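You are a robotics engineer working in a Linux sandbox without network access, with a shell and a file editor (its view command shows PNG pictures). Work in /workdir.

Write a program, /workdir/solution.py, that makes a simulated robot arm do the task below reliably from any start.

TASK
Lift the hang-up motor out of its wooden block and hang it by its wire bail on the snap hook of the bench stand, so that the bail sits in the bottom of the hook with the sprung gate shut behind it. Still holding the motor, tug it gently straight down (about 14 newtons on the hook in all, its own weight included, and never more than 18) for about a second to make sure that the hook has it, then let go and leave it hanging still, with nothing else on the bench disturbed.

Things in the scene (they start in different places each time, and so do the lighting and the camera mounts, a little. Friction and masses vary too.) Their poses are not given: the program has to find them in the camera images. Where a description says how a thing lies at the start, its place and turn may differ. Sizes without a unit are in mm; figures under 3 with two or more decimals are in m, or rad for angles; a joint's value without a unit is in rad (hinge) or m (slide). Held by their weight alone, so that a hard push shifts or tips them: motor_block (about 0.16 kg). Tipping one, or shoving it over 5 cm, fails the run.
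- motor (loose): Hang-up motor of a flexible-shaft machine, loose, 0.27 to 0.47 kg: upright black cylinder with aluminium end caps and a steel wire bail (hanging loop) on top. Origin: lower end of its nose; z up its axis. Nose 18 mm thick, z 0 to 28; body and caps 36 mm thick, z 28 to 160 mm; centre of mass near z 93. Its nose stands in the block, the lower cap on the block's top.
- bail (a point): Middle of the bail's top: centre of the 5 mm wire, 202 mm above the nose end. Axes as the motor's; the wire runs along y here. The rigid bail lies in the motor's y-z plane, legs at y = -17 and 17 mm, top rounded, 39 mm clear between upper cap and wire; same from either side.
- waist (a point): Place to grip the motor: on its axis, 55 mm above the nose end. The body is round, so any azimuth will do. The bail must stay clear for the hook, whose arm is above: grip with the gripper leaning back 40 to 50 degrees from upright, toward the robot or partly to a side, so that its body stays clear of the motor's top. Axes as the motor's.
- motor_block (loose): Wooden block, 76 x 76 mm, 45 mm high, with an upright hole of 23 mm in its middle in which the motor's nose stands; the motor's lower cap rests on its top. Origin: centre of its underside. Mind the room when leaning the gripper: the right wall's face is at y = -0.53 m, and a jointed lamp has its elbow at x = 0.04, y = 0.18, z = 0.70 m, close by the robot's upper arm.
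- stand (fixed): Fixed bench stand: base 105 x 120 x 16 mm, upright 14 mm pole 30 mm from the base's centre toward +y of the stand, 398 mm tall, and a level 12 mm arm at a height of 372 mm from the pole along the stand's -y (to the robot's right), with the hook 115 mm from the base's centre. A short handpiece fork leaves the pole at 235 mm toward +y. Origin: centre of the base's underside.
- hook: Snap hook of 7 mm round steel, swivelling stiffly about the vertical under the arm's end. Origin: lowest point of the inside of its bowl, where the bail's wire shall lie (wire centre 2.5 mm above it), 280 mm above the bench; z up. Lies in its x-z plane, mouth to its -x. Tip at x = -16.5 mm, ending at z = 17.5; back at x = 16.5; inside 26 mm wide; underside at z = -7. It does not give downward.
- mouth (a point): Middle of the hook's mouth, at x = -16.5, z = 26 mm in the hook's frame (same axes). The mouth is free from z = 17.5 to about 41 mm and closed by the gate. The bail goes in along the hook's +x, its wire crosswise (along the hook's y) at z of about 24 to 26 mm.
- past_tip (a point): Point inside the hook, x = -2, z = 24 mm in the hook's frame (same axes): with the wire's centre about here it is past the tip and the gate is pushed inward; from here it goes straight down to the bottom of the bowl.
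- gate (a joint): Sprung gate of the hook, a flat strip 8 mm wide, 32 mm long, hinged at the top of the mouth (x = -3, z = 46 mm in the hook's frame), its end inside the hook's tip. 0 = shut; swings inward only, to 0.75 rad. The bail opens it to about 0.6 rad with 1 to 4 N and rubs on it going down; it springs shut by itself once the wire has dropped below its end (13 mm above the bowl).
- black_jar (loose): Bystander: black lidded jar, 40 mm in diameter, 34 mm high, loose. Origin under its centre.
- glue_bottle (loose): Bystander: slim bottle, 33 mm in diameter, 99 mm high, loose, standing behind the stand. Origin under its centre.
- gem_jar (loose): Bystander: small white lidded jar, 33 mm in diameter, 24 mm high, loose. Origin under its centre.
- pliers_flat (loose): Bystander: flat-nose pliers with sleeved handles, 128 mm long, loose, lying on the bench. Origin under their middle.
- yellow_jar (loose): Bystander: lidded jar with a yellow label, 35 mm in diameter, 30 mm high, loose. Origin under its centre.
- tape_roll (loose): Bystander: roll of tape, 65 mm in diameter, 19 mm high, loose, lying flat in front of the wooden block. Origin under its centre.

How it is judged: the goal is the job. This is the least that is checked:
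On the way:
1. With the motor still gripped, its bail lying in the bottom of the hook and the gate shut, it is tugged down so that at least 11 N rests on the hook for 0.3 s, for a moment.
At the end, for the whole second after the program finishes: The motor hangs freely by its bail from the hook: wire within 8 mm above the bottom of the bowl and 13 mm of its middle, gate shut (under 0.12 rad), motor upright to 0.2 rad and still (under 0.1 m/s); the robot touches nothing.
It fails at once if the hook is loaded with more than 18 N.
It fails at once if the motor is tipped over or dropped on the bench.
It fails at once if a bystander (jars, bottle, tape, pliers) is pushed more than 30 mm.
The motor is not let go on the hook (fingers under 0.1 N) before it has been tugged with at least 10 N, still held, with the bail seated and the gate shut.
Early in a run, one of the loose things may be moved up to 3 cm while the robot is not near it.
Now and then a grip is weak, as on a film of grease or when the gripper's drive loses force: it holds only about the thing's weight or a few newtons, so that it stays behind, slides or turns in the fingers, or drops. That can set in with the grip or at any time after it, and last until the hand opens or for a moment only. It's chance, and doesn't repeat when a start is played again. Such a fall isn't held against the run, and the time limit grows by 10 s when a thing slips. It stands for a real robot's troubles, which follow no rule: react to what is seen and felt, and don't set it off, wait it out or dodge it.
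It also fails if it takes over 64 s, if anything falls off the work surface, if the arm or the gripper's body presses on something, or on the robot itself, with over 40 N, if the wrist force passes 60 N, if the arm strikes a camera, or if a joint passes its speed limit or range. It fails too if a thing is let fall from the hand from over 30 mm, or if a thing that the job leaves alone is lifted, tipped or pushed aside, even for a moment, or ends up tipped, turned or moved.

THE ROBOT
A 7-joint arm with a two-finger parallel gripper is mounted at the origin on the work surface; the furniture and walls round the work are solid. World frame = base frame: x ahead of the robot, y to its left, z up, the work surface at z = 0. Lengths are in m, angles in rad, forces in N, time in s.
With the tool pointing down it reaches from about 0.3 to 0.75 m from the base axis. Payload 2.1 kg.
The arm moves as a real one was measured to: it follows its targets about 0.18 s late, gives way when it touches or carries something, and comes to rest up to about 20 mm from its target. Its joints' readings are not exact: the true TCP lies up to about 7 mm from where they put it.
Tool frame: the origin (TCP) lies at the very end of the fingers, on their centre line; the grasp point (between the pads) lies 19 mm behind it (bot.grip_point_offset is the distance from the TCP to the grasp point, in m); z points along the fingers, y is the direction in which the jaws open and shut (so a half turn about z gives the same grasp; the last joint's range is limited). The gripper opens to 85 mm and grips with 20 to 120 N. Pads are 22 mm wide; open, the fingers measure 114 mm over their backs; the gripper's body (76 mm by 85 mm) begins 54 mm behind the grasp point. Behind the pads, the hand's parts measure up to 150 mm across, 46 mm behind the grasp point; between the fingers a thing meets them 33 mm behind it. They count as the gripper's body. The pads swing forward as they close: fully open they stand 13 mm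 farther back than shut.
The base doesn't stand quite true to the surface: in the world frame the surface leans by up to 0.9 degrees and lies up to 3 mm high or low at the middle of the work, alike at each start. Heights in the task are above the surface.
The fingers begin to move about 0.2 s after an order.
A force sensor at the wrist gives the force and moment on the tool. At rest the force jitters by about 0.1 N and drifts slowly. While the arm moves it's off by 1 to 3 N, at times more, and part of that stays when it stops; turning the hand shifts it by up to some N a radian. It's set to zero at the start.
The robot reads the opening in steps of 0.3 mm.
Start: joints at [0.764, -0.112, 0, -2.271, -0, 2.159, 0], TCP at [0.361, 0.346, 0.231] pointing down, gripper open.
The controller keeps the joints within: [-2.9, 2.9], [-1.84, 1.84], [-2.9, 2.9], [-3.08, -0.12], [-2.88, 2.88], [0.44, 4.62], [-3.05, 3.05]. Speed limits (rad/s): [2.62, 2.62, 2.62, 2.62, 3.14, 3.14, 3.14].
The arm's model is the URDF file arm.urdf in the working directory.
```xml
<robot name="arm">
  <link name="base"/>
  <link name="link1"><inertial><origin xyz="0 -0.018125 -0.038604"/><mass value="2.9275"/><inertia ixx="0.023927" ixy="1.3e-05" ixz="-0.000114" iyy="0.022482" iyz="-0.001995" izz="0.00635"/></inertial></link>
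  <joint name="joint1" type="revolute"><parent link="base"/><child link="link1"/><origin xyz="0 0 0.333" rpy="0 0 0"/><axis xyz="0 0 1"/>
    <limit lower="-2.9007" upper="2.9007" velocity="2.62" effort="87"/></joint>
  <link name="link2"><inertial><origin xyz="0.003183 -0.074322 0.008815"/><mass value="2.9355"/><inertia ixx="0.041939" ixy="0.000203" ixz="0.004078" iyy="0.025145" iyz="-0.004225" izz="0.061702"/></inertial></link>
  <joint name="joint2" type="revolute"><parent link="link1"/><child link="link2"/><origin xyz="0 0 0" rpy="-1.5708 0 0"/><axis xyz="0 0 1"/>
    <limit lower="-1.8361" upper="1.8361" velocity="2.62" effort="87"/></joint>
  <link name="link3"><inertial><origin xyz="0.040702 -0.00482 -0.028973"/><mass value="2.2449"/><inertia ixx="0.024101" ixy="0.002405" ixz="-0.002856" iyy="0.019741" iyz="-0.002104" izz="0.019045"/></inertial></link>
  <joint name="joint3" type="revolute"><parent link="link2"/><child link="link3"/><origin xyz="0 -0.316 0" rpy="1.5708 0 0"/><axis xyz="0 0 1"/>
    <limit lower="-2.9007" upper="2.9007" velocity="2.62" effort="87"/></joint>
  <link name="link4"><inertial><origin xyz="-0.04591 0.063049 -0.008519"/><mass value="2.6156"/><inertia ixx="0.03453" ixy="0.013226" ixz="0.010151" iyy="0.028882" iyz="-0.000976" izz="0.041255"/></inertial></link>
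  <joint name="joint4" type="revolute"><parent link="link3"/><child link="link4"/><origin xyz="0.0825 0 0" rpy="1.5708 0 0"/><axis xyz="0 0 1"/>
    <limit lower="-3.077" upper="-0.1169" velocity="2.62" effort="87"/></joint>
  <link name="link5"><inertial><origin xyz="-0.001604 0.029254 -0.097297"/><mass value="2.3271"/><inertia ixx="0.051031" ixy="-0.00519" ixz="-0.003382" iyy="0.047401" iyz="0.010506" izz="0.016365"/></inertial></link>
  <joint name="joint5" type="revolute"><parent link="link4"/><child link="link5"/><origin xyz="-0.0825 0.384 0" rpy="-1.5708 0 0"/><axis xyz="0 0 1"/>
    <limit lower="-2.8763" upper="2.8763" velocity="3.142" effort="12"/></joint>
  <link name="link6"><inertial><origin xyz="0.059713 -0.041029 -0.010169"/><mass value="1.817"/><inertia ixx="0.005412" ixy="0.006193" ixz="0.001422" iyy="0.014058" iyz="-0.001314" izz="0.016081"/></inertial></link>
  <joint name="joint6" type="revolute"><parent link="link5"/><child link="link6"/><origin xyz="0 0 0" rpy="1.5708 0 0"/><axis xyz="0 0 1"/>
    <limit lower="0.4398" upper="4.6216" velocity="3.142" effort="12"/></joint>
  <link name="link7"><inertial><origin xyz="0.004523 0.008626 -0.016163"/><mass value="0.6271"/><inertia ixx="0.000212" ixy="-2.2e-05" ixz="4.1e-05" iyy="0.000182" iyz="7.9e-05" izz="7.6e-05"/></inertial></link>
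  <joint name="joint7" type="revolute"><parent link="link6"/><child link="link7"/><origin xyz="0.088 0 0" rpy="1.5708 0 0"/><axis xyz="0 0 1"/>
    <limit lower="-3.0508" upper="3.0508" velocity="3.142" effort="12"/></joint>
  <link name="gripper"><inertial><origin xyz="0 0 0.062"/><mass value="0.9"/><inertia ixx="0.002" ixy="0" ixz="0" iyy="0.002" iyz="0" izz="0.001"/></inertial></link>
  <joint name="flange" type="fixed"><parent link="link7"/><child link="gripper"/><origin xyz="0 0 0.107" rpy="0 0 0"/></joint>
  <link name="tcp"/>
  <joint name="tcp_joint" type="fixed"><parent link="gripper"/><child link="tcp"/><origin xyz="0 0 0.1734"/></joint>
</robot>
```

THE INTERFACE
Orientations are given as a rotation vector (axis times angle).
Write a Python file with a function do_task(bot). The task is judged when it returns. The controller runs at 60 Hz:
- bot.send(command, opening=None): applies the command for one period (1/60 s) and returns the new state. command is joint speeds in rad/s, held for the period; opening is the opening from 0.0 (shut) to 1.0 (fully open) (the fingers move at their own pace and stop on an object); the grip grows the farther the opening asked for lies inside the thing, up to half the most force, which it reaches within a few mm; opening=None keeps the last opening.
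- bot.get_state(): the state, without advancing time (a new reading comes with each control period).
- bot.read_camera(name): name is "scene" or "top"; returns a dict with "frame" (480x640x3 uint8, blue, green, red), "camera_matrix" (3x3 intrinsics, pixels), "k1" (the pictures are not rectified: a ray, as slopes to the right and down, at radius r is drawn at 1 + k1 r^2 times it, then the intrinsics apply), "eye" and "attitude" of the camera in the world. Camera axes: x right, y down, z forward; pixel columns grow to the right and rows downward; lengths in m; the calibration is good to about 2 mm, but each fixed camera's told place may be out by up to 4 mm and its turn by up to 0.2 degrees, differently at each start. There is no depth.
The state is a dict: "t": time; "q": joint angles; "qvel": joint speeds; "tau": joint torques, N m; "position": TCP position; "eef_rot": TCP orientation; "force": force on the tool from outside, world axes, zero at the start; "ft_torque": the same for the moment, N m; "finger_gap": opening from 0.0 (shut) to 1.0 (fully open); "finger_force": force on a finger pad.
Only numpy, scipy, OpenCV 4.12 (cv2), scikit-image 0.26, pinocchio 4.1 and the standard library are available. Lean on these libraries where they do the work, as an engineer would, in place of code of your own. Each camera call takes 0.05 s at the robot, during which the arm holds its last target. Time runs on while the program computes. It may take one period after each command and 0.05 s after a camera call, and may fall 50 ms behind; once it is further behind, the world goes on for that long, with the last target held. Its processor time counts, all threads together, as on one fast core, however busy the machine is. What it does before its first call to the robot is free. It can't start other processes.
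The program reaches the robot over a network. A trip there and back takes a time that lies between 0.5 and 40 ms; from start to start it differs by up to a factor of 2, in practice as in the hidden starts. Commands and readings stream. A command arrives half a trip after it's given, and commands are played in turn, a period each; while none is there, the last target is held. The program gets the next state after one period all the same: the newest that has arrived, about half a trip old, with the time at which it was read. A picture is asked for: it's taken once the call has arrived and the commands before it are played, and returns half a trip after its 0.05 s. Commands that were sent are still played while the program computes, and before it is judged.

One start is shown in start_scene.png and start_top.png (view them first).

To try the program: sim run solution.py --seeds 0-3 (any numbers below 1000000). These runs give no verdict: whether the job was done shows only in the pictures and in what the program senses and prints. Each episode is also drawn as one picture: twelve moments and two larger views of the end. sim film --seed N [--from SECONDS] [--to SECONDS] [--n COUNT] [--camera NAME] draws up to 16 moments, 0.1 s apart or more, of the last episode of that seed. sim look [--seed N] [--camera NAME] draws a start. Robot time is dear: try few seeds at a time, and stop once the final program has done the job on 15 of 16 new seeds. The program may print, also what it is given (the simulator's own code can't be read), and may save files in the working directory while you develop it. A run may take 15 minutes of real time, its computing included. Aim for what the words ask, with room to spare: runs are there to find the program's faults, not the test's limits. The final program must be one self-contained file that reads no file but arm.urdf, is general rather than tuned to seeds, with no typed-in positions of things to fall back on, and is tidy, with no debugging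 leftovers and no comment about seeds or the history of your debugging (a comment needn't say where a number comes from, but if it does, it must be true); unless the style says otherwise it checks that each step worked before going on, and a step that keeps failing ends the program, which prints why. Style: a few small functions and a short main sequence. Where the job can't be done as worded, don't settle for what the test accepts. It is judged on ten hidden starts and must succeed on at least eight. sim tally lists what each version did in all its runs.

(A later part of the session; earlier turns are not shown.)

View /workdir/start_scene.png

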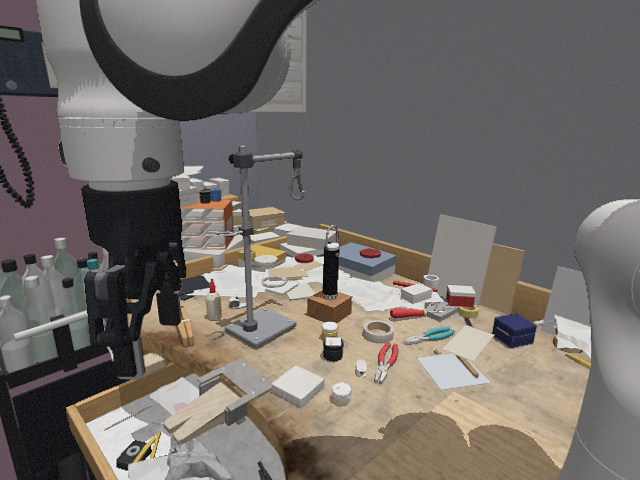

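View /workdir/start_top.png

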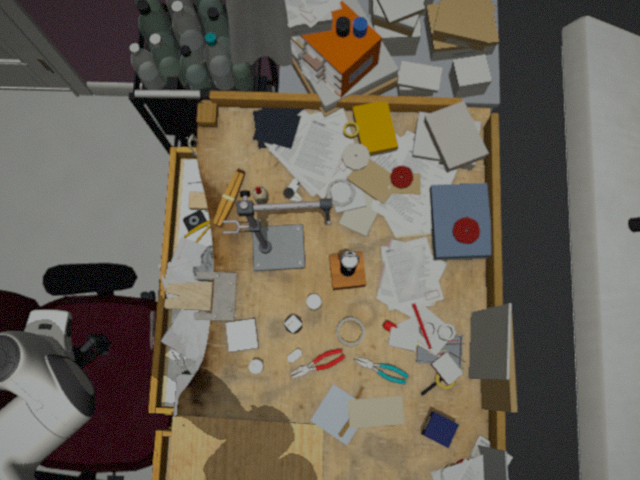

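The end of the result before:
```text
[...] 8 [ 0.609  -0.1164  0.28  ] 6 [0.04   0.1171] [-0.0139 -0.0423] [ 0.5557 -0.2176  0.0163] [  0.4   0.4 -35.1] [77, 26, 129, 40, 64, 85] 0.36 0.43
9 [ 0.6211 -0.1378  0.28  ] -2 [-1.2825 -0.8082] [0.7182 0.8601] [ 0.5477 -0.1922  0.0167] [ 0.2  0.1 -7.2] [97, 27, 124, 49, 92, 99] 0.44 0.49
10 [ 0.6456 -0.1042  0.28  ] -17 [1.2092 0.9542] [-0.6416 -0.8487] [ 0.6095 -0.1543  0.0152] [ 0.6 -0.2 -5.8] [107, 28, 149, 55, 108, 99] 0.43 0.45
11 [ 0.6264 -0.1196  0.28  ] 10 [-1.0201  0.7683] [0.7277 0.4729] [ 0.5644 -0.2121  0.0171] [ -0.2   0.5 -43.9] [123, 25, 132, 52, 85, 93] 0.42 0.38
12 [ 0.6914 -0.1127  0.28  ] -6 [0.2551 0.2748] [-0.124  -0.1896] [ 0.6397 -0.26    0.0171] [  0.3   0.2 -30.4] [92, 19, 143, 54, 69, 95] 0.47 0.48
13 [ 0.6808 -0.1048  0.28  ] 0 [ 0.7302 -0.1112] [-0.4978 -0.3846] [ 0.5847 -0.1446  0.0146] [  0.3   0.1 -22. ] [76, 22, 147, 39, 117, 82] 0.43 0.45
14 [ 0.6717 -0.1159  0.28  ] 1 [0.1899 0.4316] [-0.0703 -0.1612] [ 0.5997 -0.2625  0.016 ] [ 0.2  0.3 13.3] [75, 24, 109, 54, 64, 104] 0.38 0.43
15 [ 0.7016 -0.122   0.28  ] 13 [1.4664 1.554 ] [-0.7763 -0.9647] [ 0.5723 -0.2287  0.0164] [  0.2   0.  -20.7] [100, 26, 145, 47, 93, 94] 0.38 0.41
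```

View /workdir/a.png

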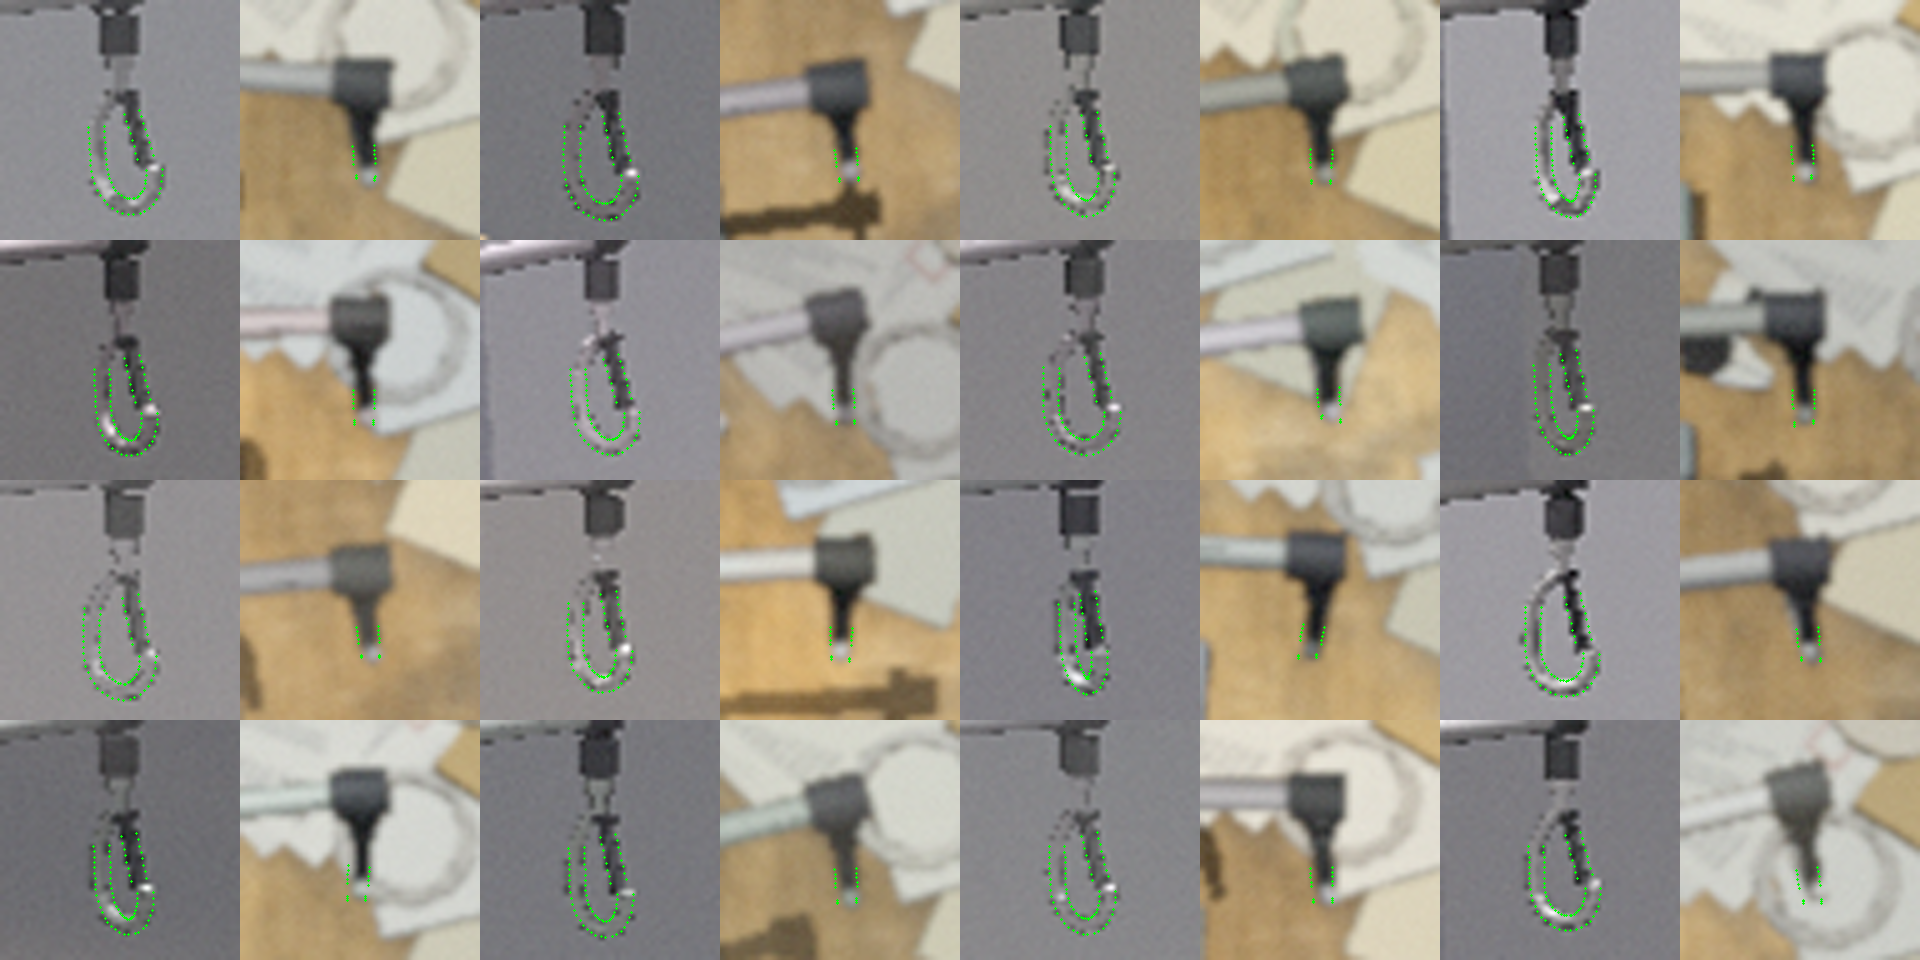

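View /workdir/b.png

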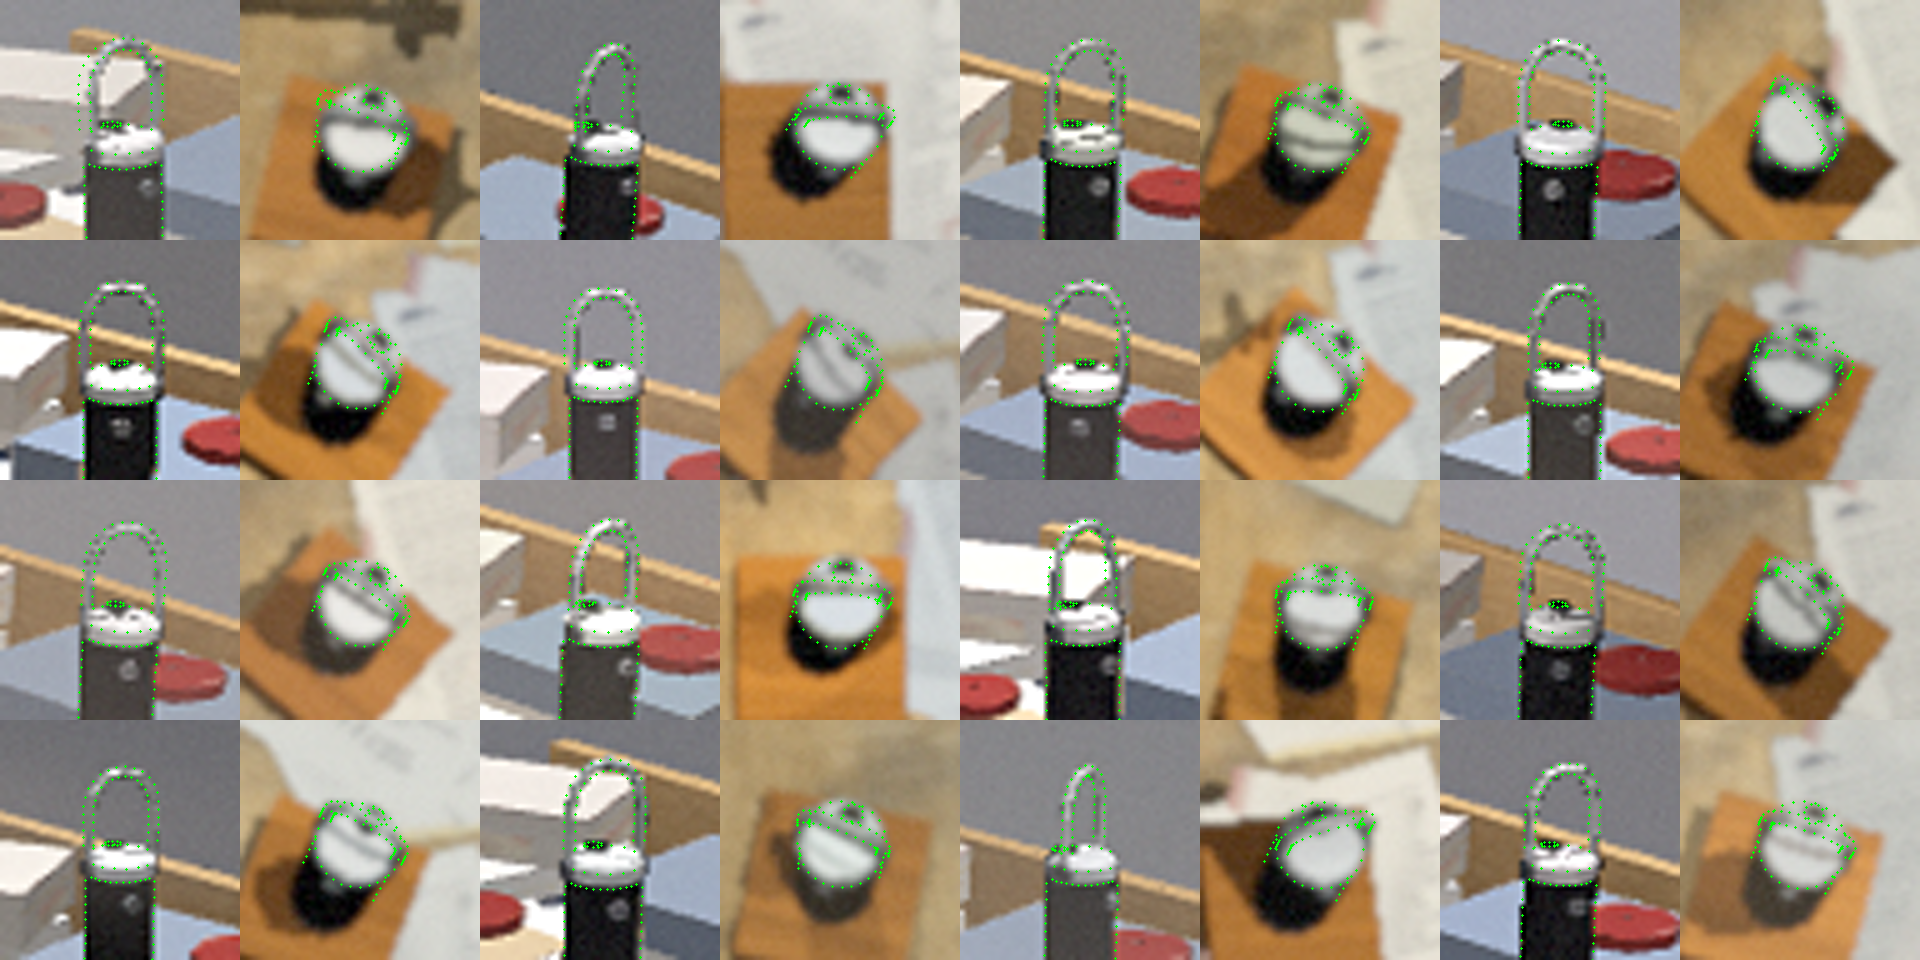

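```bash
cd /workdir; cat > p_dev.py <<'E'


import pickle, os
LOG={'s':[],'cam':[],'ev':[]}
_print=print
def note(name,*a):
    LOG['ev'].append((LOG['s'][-1][0]['t'] if LOG['s'] else 0,len(LOG['cam']),name,a))
class Rec:
    def __init__(s,b): s.b=b; s.grip_point_offset=b.grip_point_offset
    def get_state(s): return s.b.get_state()
    def send(s,c,opening=None):
        r=s.b.send(c,opening); LOG['s'].append((r,np.array(c),opening)); return r
    def read_camera(s,n):
        r=s.b.read_camera(n); LOG['cam'].append((n,r,s.b.get_state())); return r
_task=do_task
def do_task(bot):
    np.set_printoptions(precision=4,suppress=True,linewidth=160)
    try: _task(Rec(bot))
    finally:
        i=0
        while True:
            try: f=open(f'd/r{i}.pkl','xb'); break
            except FileExistsError: i+=1
        pickle.dump(LOG,f); f.close(); print('log',i)
E
cat > p_exp.py <<'E'

LEAN=np.radians(48)
class Arm:
    def __init__(s,bot):
        s.bot=bot; s.model=pin.buildModelFromUrdf('arm.urdf'); s.data=s.model.createData(); s.tcp=s.model.getFrameId('tcp')
        s.state=bot.get_state(); s.q=np.array(s.state['q'])
    def fk(s,q): return pin.updateFramePlacement(s.model,s.data,s.tcp).copy() if pin.forwardKinematics(s.model,s.data,q) is None else 0
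    def ik(s,goal,q,n,pull=0.02):
        for _ in range(n):
            at=s.fk(q); J=pin.computeFrameJacobian(s.model,s.data,q,s.tcp,pin.LOCAL_WORLD_ALIGNED)
            e=np.r_[goal.translation-at.translation,pin.log3(goal.rotation@at.rotation.T)]
            Ji=J.T@np.linalg.inv(J@J.T+1e-4*np.eye(6))
            dq=Ji@e+(np.eye(7)-Ji@J)@(-pull*q*[0,0,1,0,0,0,0]); q=q+dq/max(1,abs(dq).max()/.2)
        return q
    def send(s,q,o=None):
        s.state=s.bot.send((q-s.q)/DT,o); s.q=q
    def wait(s,t,o=None):
        for _ in range(int(t/DT)): s.send(s.q,o)
    def here(s): return pose(s.state['position'],s.state['eef_rot'])
    def joints(s,q,T):
        q0=s.q
        for u in np.linspace(0,1,int(T/DT)): s.send(q0+(q-q0)*u**3*(10-15*u+6*u*u))
    def line(s,goal,T):
        a=s.fk(s.q); w=pin.log3(goal.rotation@a.rotation.T)
        for u in np.linspace(0,1,int(T/DT)):
            u=u**3*(10-15*u+6*u*u)
            s.send(s.ik(pin.SE3(turn(u*w)@a.rotation,a.translation+u*(goal.translation-a.translation)),s.q,2,.002))
    def err(s,g):
        h=s.here(); return np.r_[g.translation-h.translation,pin.log3(g.rotation@h.rotation.T)]
    def settle(s,g,T,k=2):
        print('before',s.err(g)*1e3)
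        for _ in range(int(T/DT)):
            e=s.err(g)*k*DT; a=s.fk(s.q); s.send(s.ik(pin.SE3(turn(e[3:])@a.rotation,a.translation+e[:3]),s.q,2,0))
        print('after ',s.err(g)*1e3, s.state['force'], s.state['t'])
    def go(s,g,T,S=1.5):
        a=s.fk(s.q); e=s.err(g)
        s.line(pin.SE3(turn(e[3:])@a.rotation,a.translation+e[:3]),T); s.wait(.4); s.settle(g,S)
def grasp(p,az):
    R=turn(az*Z)@turn((np.pi-LEAN)*Y); return pin.SE3(R,p+R[:,2]*.0187)
def moved(p,v): return pin.SE3(p.rotation,p.translation+v)
def do_task(bot):
    V=[View(bot,'scene'),View(bot,'top')]; hook=find_hook(V); m=find_standing_motor(V)
    look=lambda:[View(bot,n,v.shift) for n,v in zip(('scene','top'),V)]
    arm=Arm(bot); d=(heading(hook.rotation[:,0])-heading(m.rotation[:,0])+np.pi/4)%np.pi-np.pi/4
    az=max(heading(m.translation)+.35,.3-d); print('az',az,d)
    g=grasp(m.translation+.065*Z,az); pre=moved(g,-.09*g.rotation[:,2])
    q=arm.ik(moved(pre,.08*Z),np.array([-.4,0,0,-2.4,2,2.6,.7]),100,.2); print(q)
    arm.joints(q,3); arm.wait(.4); arm.go(pre,1.2)
    m=find_standing_motor(look()); print(m.translation,pin.log3(m.rotation)); note('pre',m.homogeneous)
    g=grasp(m.translation+.065*Z,az); arm.go(g,1.5); look(); arm.wait(1.5,0.0); print(arm.state['finger_gap'],arm.state['finger_force'],arm.state['force'])
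    m2=find_standing_motor(look()); print(m2.translation,pin.log3(m2.rotation))
    hold=arm.here().actInv(m)
    arm.go(moved(g,.045*Z),1.2)
    for x in (-55,-35):
        tgt=hook*pose([x*MM,0,.025-.202])
        arm.go(tgt*hold.inverse(),2.5 if x==-55 else 1,2); W=look(); pr=arm.here()*hold; note('held',pr.homogeneous,hook.homogeneous,V[0].shift,V[1].shift)
        f=search_near(W,motor_model,pr,12,2); f=fit_motor(W,motor_model,f,1.5,.03); f=fit_yaw(W,bail_model,f,.5)
        print('seen',hook.actInv(f.act(.202*Z))*1e3,'pred',hook.actInv(pr.act(.202*Z))*1e3,pin.log3(hook.actInv(f).rotation),arm.q)
        hold=arm.here().actInv(f)
E
cat p_head.py p_vis.py p_exp.py p_dev.py > dev.py; time sim run dev.py --seeds 3-4
```

```text
seed 3: ran (26.94 s, 1.31 s of it while the program computed)
  peaks (forces smoothed over 0.04 s; joint_speed as a share of its limit): {'wrist_N': 33.45, 'joint_speed': 0.41}
  printed:
    az 0.1608607004514217 0.1391392995485783
    [-0.6126 -0.0213 -0.     -2.4193  1.4528  2.5914  1.1303]
    before [  4.8999  -4.6526   1.0534 -29.5684 -11.6114  20.2586]
    after  [-0.6002 -0.5577  0.243   0.2651 -0.5023 -0.9945] [-1.7071 -1.034  -0.9131] 7.2917
    [ 0.5698 -0.2682  0.0158] [ 0.0045  0.0061 -0.0185]
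    before [ 1.0835  4.1812 -0.0225 -2.191   4.8915  1.461 ]
    after  [-0.2262  0.2986  0.7239  0.6502 -0.2032 -0.5348] [-1.5518 -0.9516 -1.1418] 11.125
    0.4060889929742389 61.41366362571716 [-1.6171 -1.1759 -0.6847]
    [ 0.5689 -0.265   0.017 ] [-0.0009 -0.     -0.1474]
    before [-5.285   5.0337 13.8131 21.7822  2.8286 -1.4916]
    after  [ 1.296   0.3425  0.3763  4.8246 -5.3539  3.9018] [-1.3433 -1.0966 -4.7281] 16.475
    before [ -1.1631  -3.451   -0.0626 -12.7051  -2.5658 -29.569 ]
    after  [ 0.089  -0.4969 -0.1774  0.2689 -0.1156 -0.5559] [-1.3736 -1.0607 -4.9001] 21.375
    seen [-54.3291   3.2715  23.8657] pred [-55.008    0.5341  25.1799] [-0.0066  0.0186  0.0075] [-0.3736  0.0409  0.1515 -2.4296  1.9079  2.7618  0.8348]
    before [11.4461 -4.6431 -5.5413  0.8671  1.8679 -3.5949]
    after  [-0.8354  0.3241  0.5523 -0.275   0.1048  1.0499] [-1.4582 -0.7684 -4.9316] 25.1583
    seen [-34.0105  -0.5403  24.3113] pred [-34.2278  -0.4404  24.4456] [ 0.0115  0.0116 -0.0386] [-0.3513  0.1293  0.1356 -2.329   1.9272  2.7712  0.8259]
    log 0
seed 4: ran (27.05 s, 1.45 s of it while the program computed)
  peaks (forces smoothed over 0.04 s; joint_speed as a share of its limit): {'wrist_N': 7.72, 'joint_speed': 0.36}
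  printed:
    az 0.0011995903688880039 1.1019293275412188
    [-0.3685 -0.1312  0.     -2.5334  1.7946  2.8626  1.0846]
    before [ 10.0689  -6.452   -3.9805 -20.1416 -13.0599  23.3054]
    after  [-0.4418  0.2593  0.4928  0.2222 -0.8742 -0.02  ] [3.0729 0.8219 1.4643] 7.2917
    [ 0.57  -0.207  0.018] [ 0.0041  0.0099 -0.903 ]
    before [ 0.5412  4.5654 -0.4963 -3.429   7.5454  2.2359]
    after  [-0.2577 -0.393   0.1931 -1.4758  3.4305 -1.9624] [2.5983 1.1106 1.6833] 11.2167
    0.4001170960187354 62.13215231895447 [2.1169 0.9774 2.8483]
    [ 0.5717 -0.2013  0.0183] [-0.0023  0.0056 -0.8236]
    before [ -3.5325   1.5887  17.6712  24.326  -18.1525  -3.5375]
    after  [ 1.2876  0.2768 -0.0245  2.9562 -5.1388  3.0577] [ 2.8477  0.7451 -3.401 ] 16.5833
    before [ -0.3205  -5.2123  -7.1555 -30.9209 -17.251   20.7508]
    after  [ 0.0003  1.5421 -0.3708 -1.3229  0.718   0.0155] [ 2.3449  2.109  -2.8242] 21.4833
    seen [-55.8802  13.1137  25.948 ] pred [-55.4512  -1.6824  25.3488] [ 0.0122 -0.0005  0.0127] [-0.5409  0.3915 -0.0512 -1.9326  0.9604  1.9682  0.8621]
    before [  2.8472   0.6667   1.8918   7.5681  16.794  -14.2599]
    after  [-0.3319  0.2929  0.3694  1.5442  0.11    1.1628] [ 2.5192  1.8776 -3.1333] 25.2
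    seen [-34.5716  -0.1802  24.2765] pred [-34.6966  -0.1126  24.6237] [0.001  0.0052 0.0136] [-0.5353  0.4498 -0.0455 -1.8363  0.9502  1.9643  0.9416]
    log 1
seed 3 drawn, picture: /workdir/pics/film_18_3.png
seed 4 drawn, picture: /workdir/pics/film_18_4.png
2 run

real	2m22.707s
user	0m0.045s
sys	0m0.012s
```

View /workdir/pics/film_18_3.png

```bash
cd /workdir; python -c "import matplotlib" ; cat > plot.py <<'E'
import sys,pickle,numpy as np,cv2
def chart(t,Ys,name,w=1700,h=210):
    Ys=np.array(Ys).reshape(len(t),-1);im=np.full((h,w,3),255,np.uint8);lo,hi=Ys.min(),Ys.max()+1e-9
    xs=(t-t[0])/(t[-1]-t[0])*(w-70)+60;ys=lambda y:h-15-(y-lo)/(hi-lo)*(h-30)
    for k in range(int(t[0])+1,int(t[-1])+1):
        x=int(np.interp(k,t,xs));cv2.line(im,(x,0),(x,h),(225,)*3);cv2.putText(im,str(k),(x,h-2),0,.35,(0,0,0))
    for v in np.linspace(lo,hi,5): cv2.line(im,(55,int(ys(v))),(w,int(ys(v))),(225,)*3);cv2.putText(im,'%.3g'%v,(0,int(ys(v))),0,.4,(0,0,0))
    for y,c in zip(Ys.T,[(0,0,255),(0,160,0),(255,0,0),(0,0,0),(200,0,200),(0,180,220),(180,180,0)]): cv2.polylines(im,[np.c_[xs,ys(y)].astype(np.int32)],False,c)
    cv2.putText(im,name,(70,14),0,.5,(0,0,0));return im
L=pickle.load(open(f'd/r{sys.argv[1]}.pkl','rb'));S=L['s']
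t=np.array([s[0]['t'] for s in S]);g=lambda k:np.array([s[0][k] for s in S])
qc=np.cumsum([s[1] for s in S],0)/60+S[0][0]['q']
a,b=(float(sys.argv[2]),float(sys.argv[3])) if len(sys.argv)>2 else (0,99);m=(t>a)&(t<b)
P=g('position')[m]*1e3
cv2.imwrite(sys.argv[4] if len(sys.argv)>4 else 'c.png',np.vstack([chart(t[m],g('force')[m],'force'),chart(t[m],g('ft_torque')[m],'torque'),chart(t[m],P-P[-1],'pos'),chart(t[m],(qc-g('q'))[m],'qc-q'),chart(t[m],np.c_[g('finger_gap')*85,g('finger_force')][m],'gap,ff')]))
E
python plot.py 0; python plot.py 1 0 99 e.png
```

View /workdir/c.png

View /workdir/e.png

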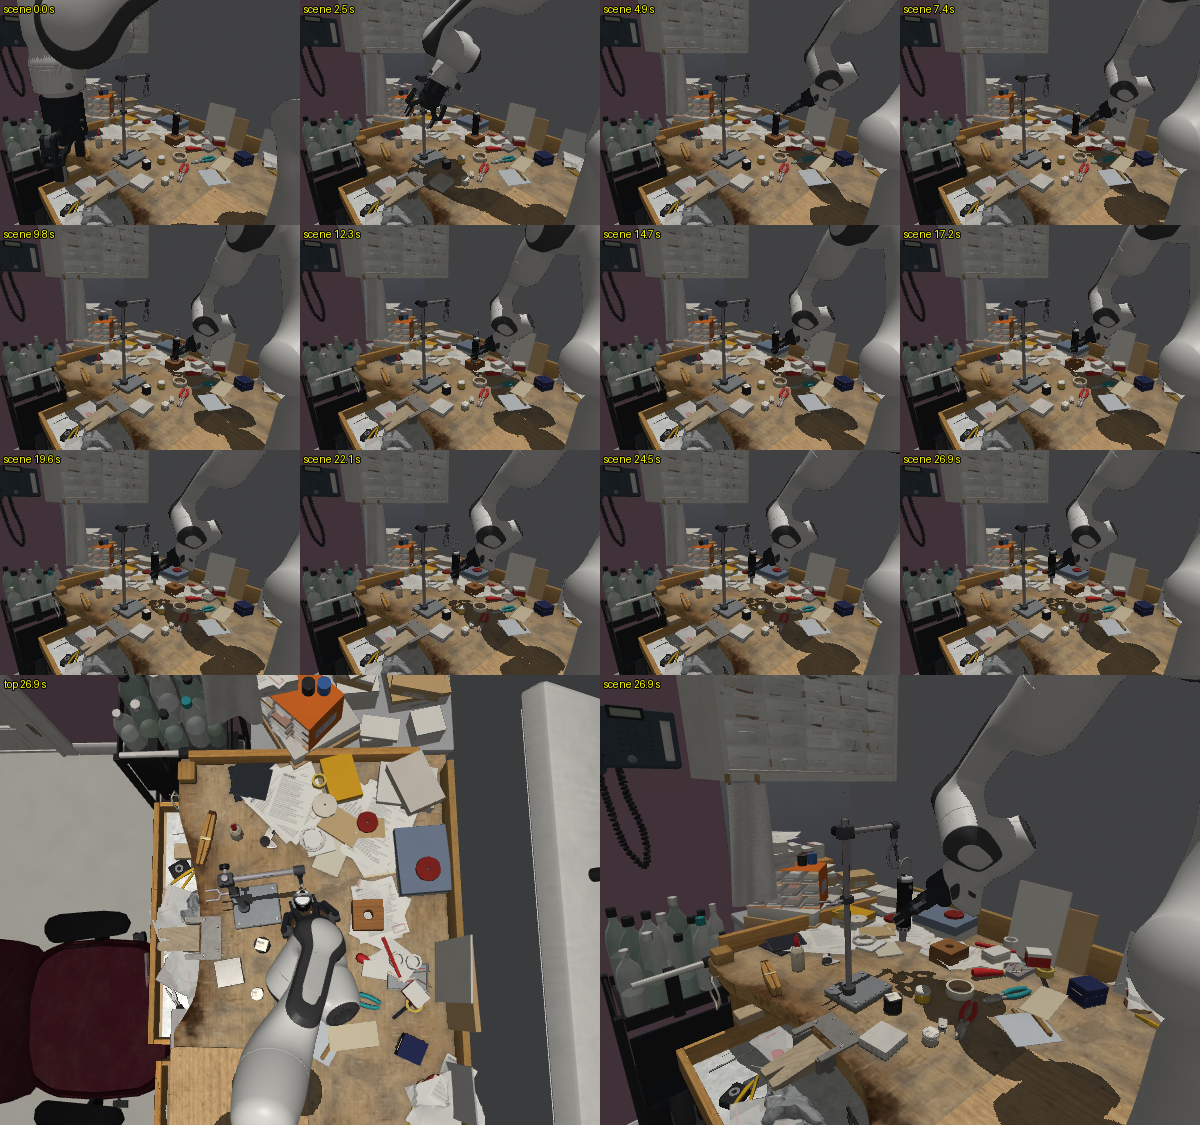

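```text
Traceback (most recent call last):
  File "<string>", line 1, in <module>
    import matplotlib
ModuleNotFoundError: No module named 'matplotlib'
```

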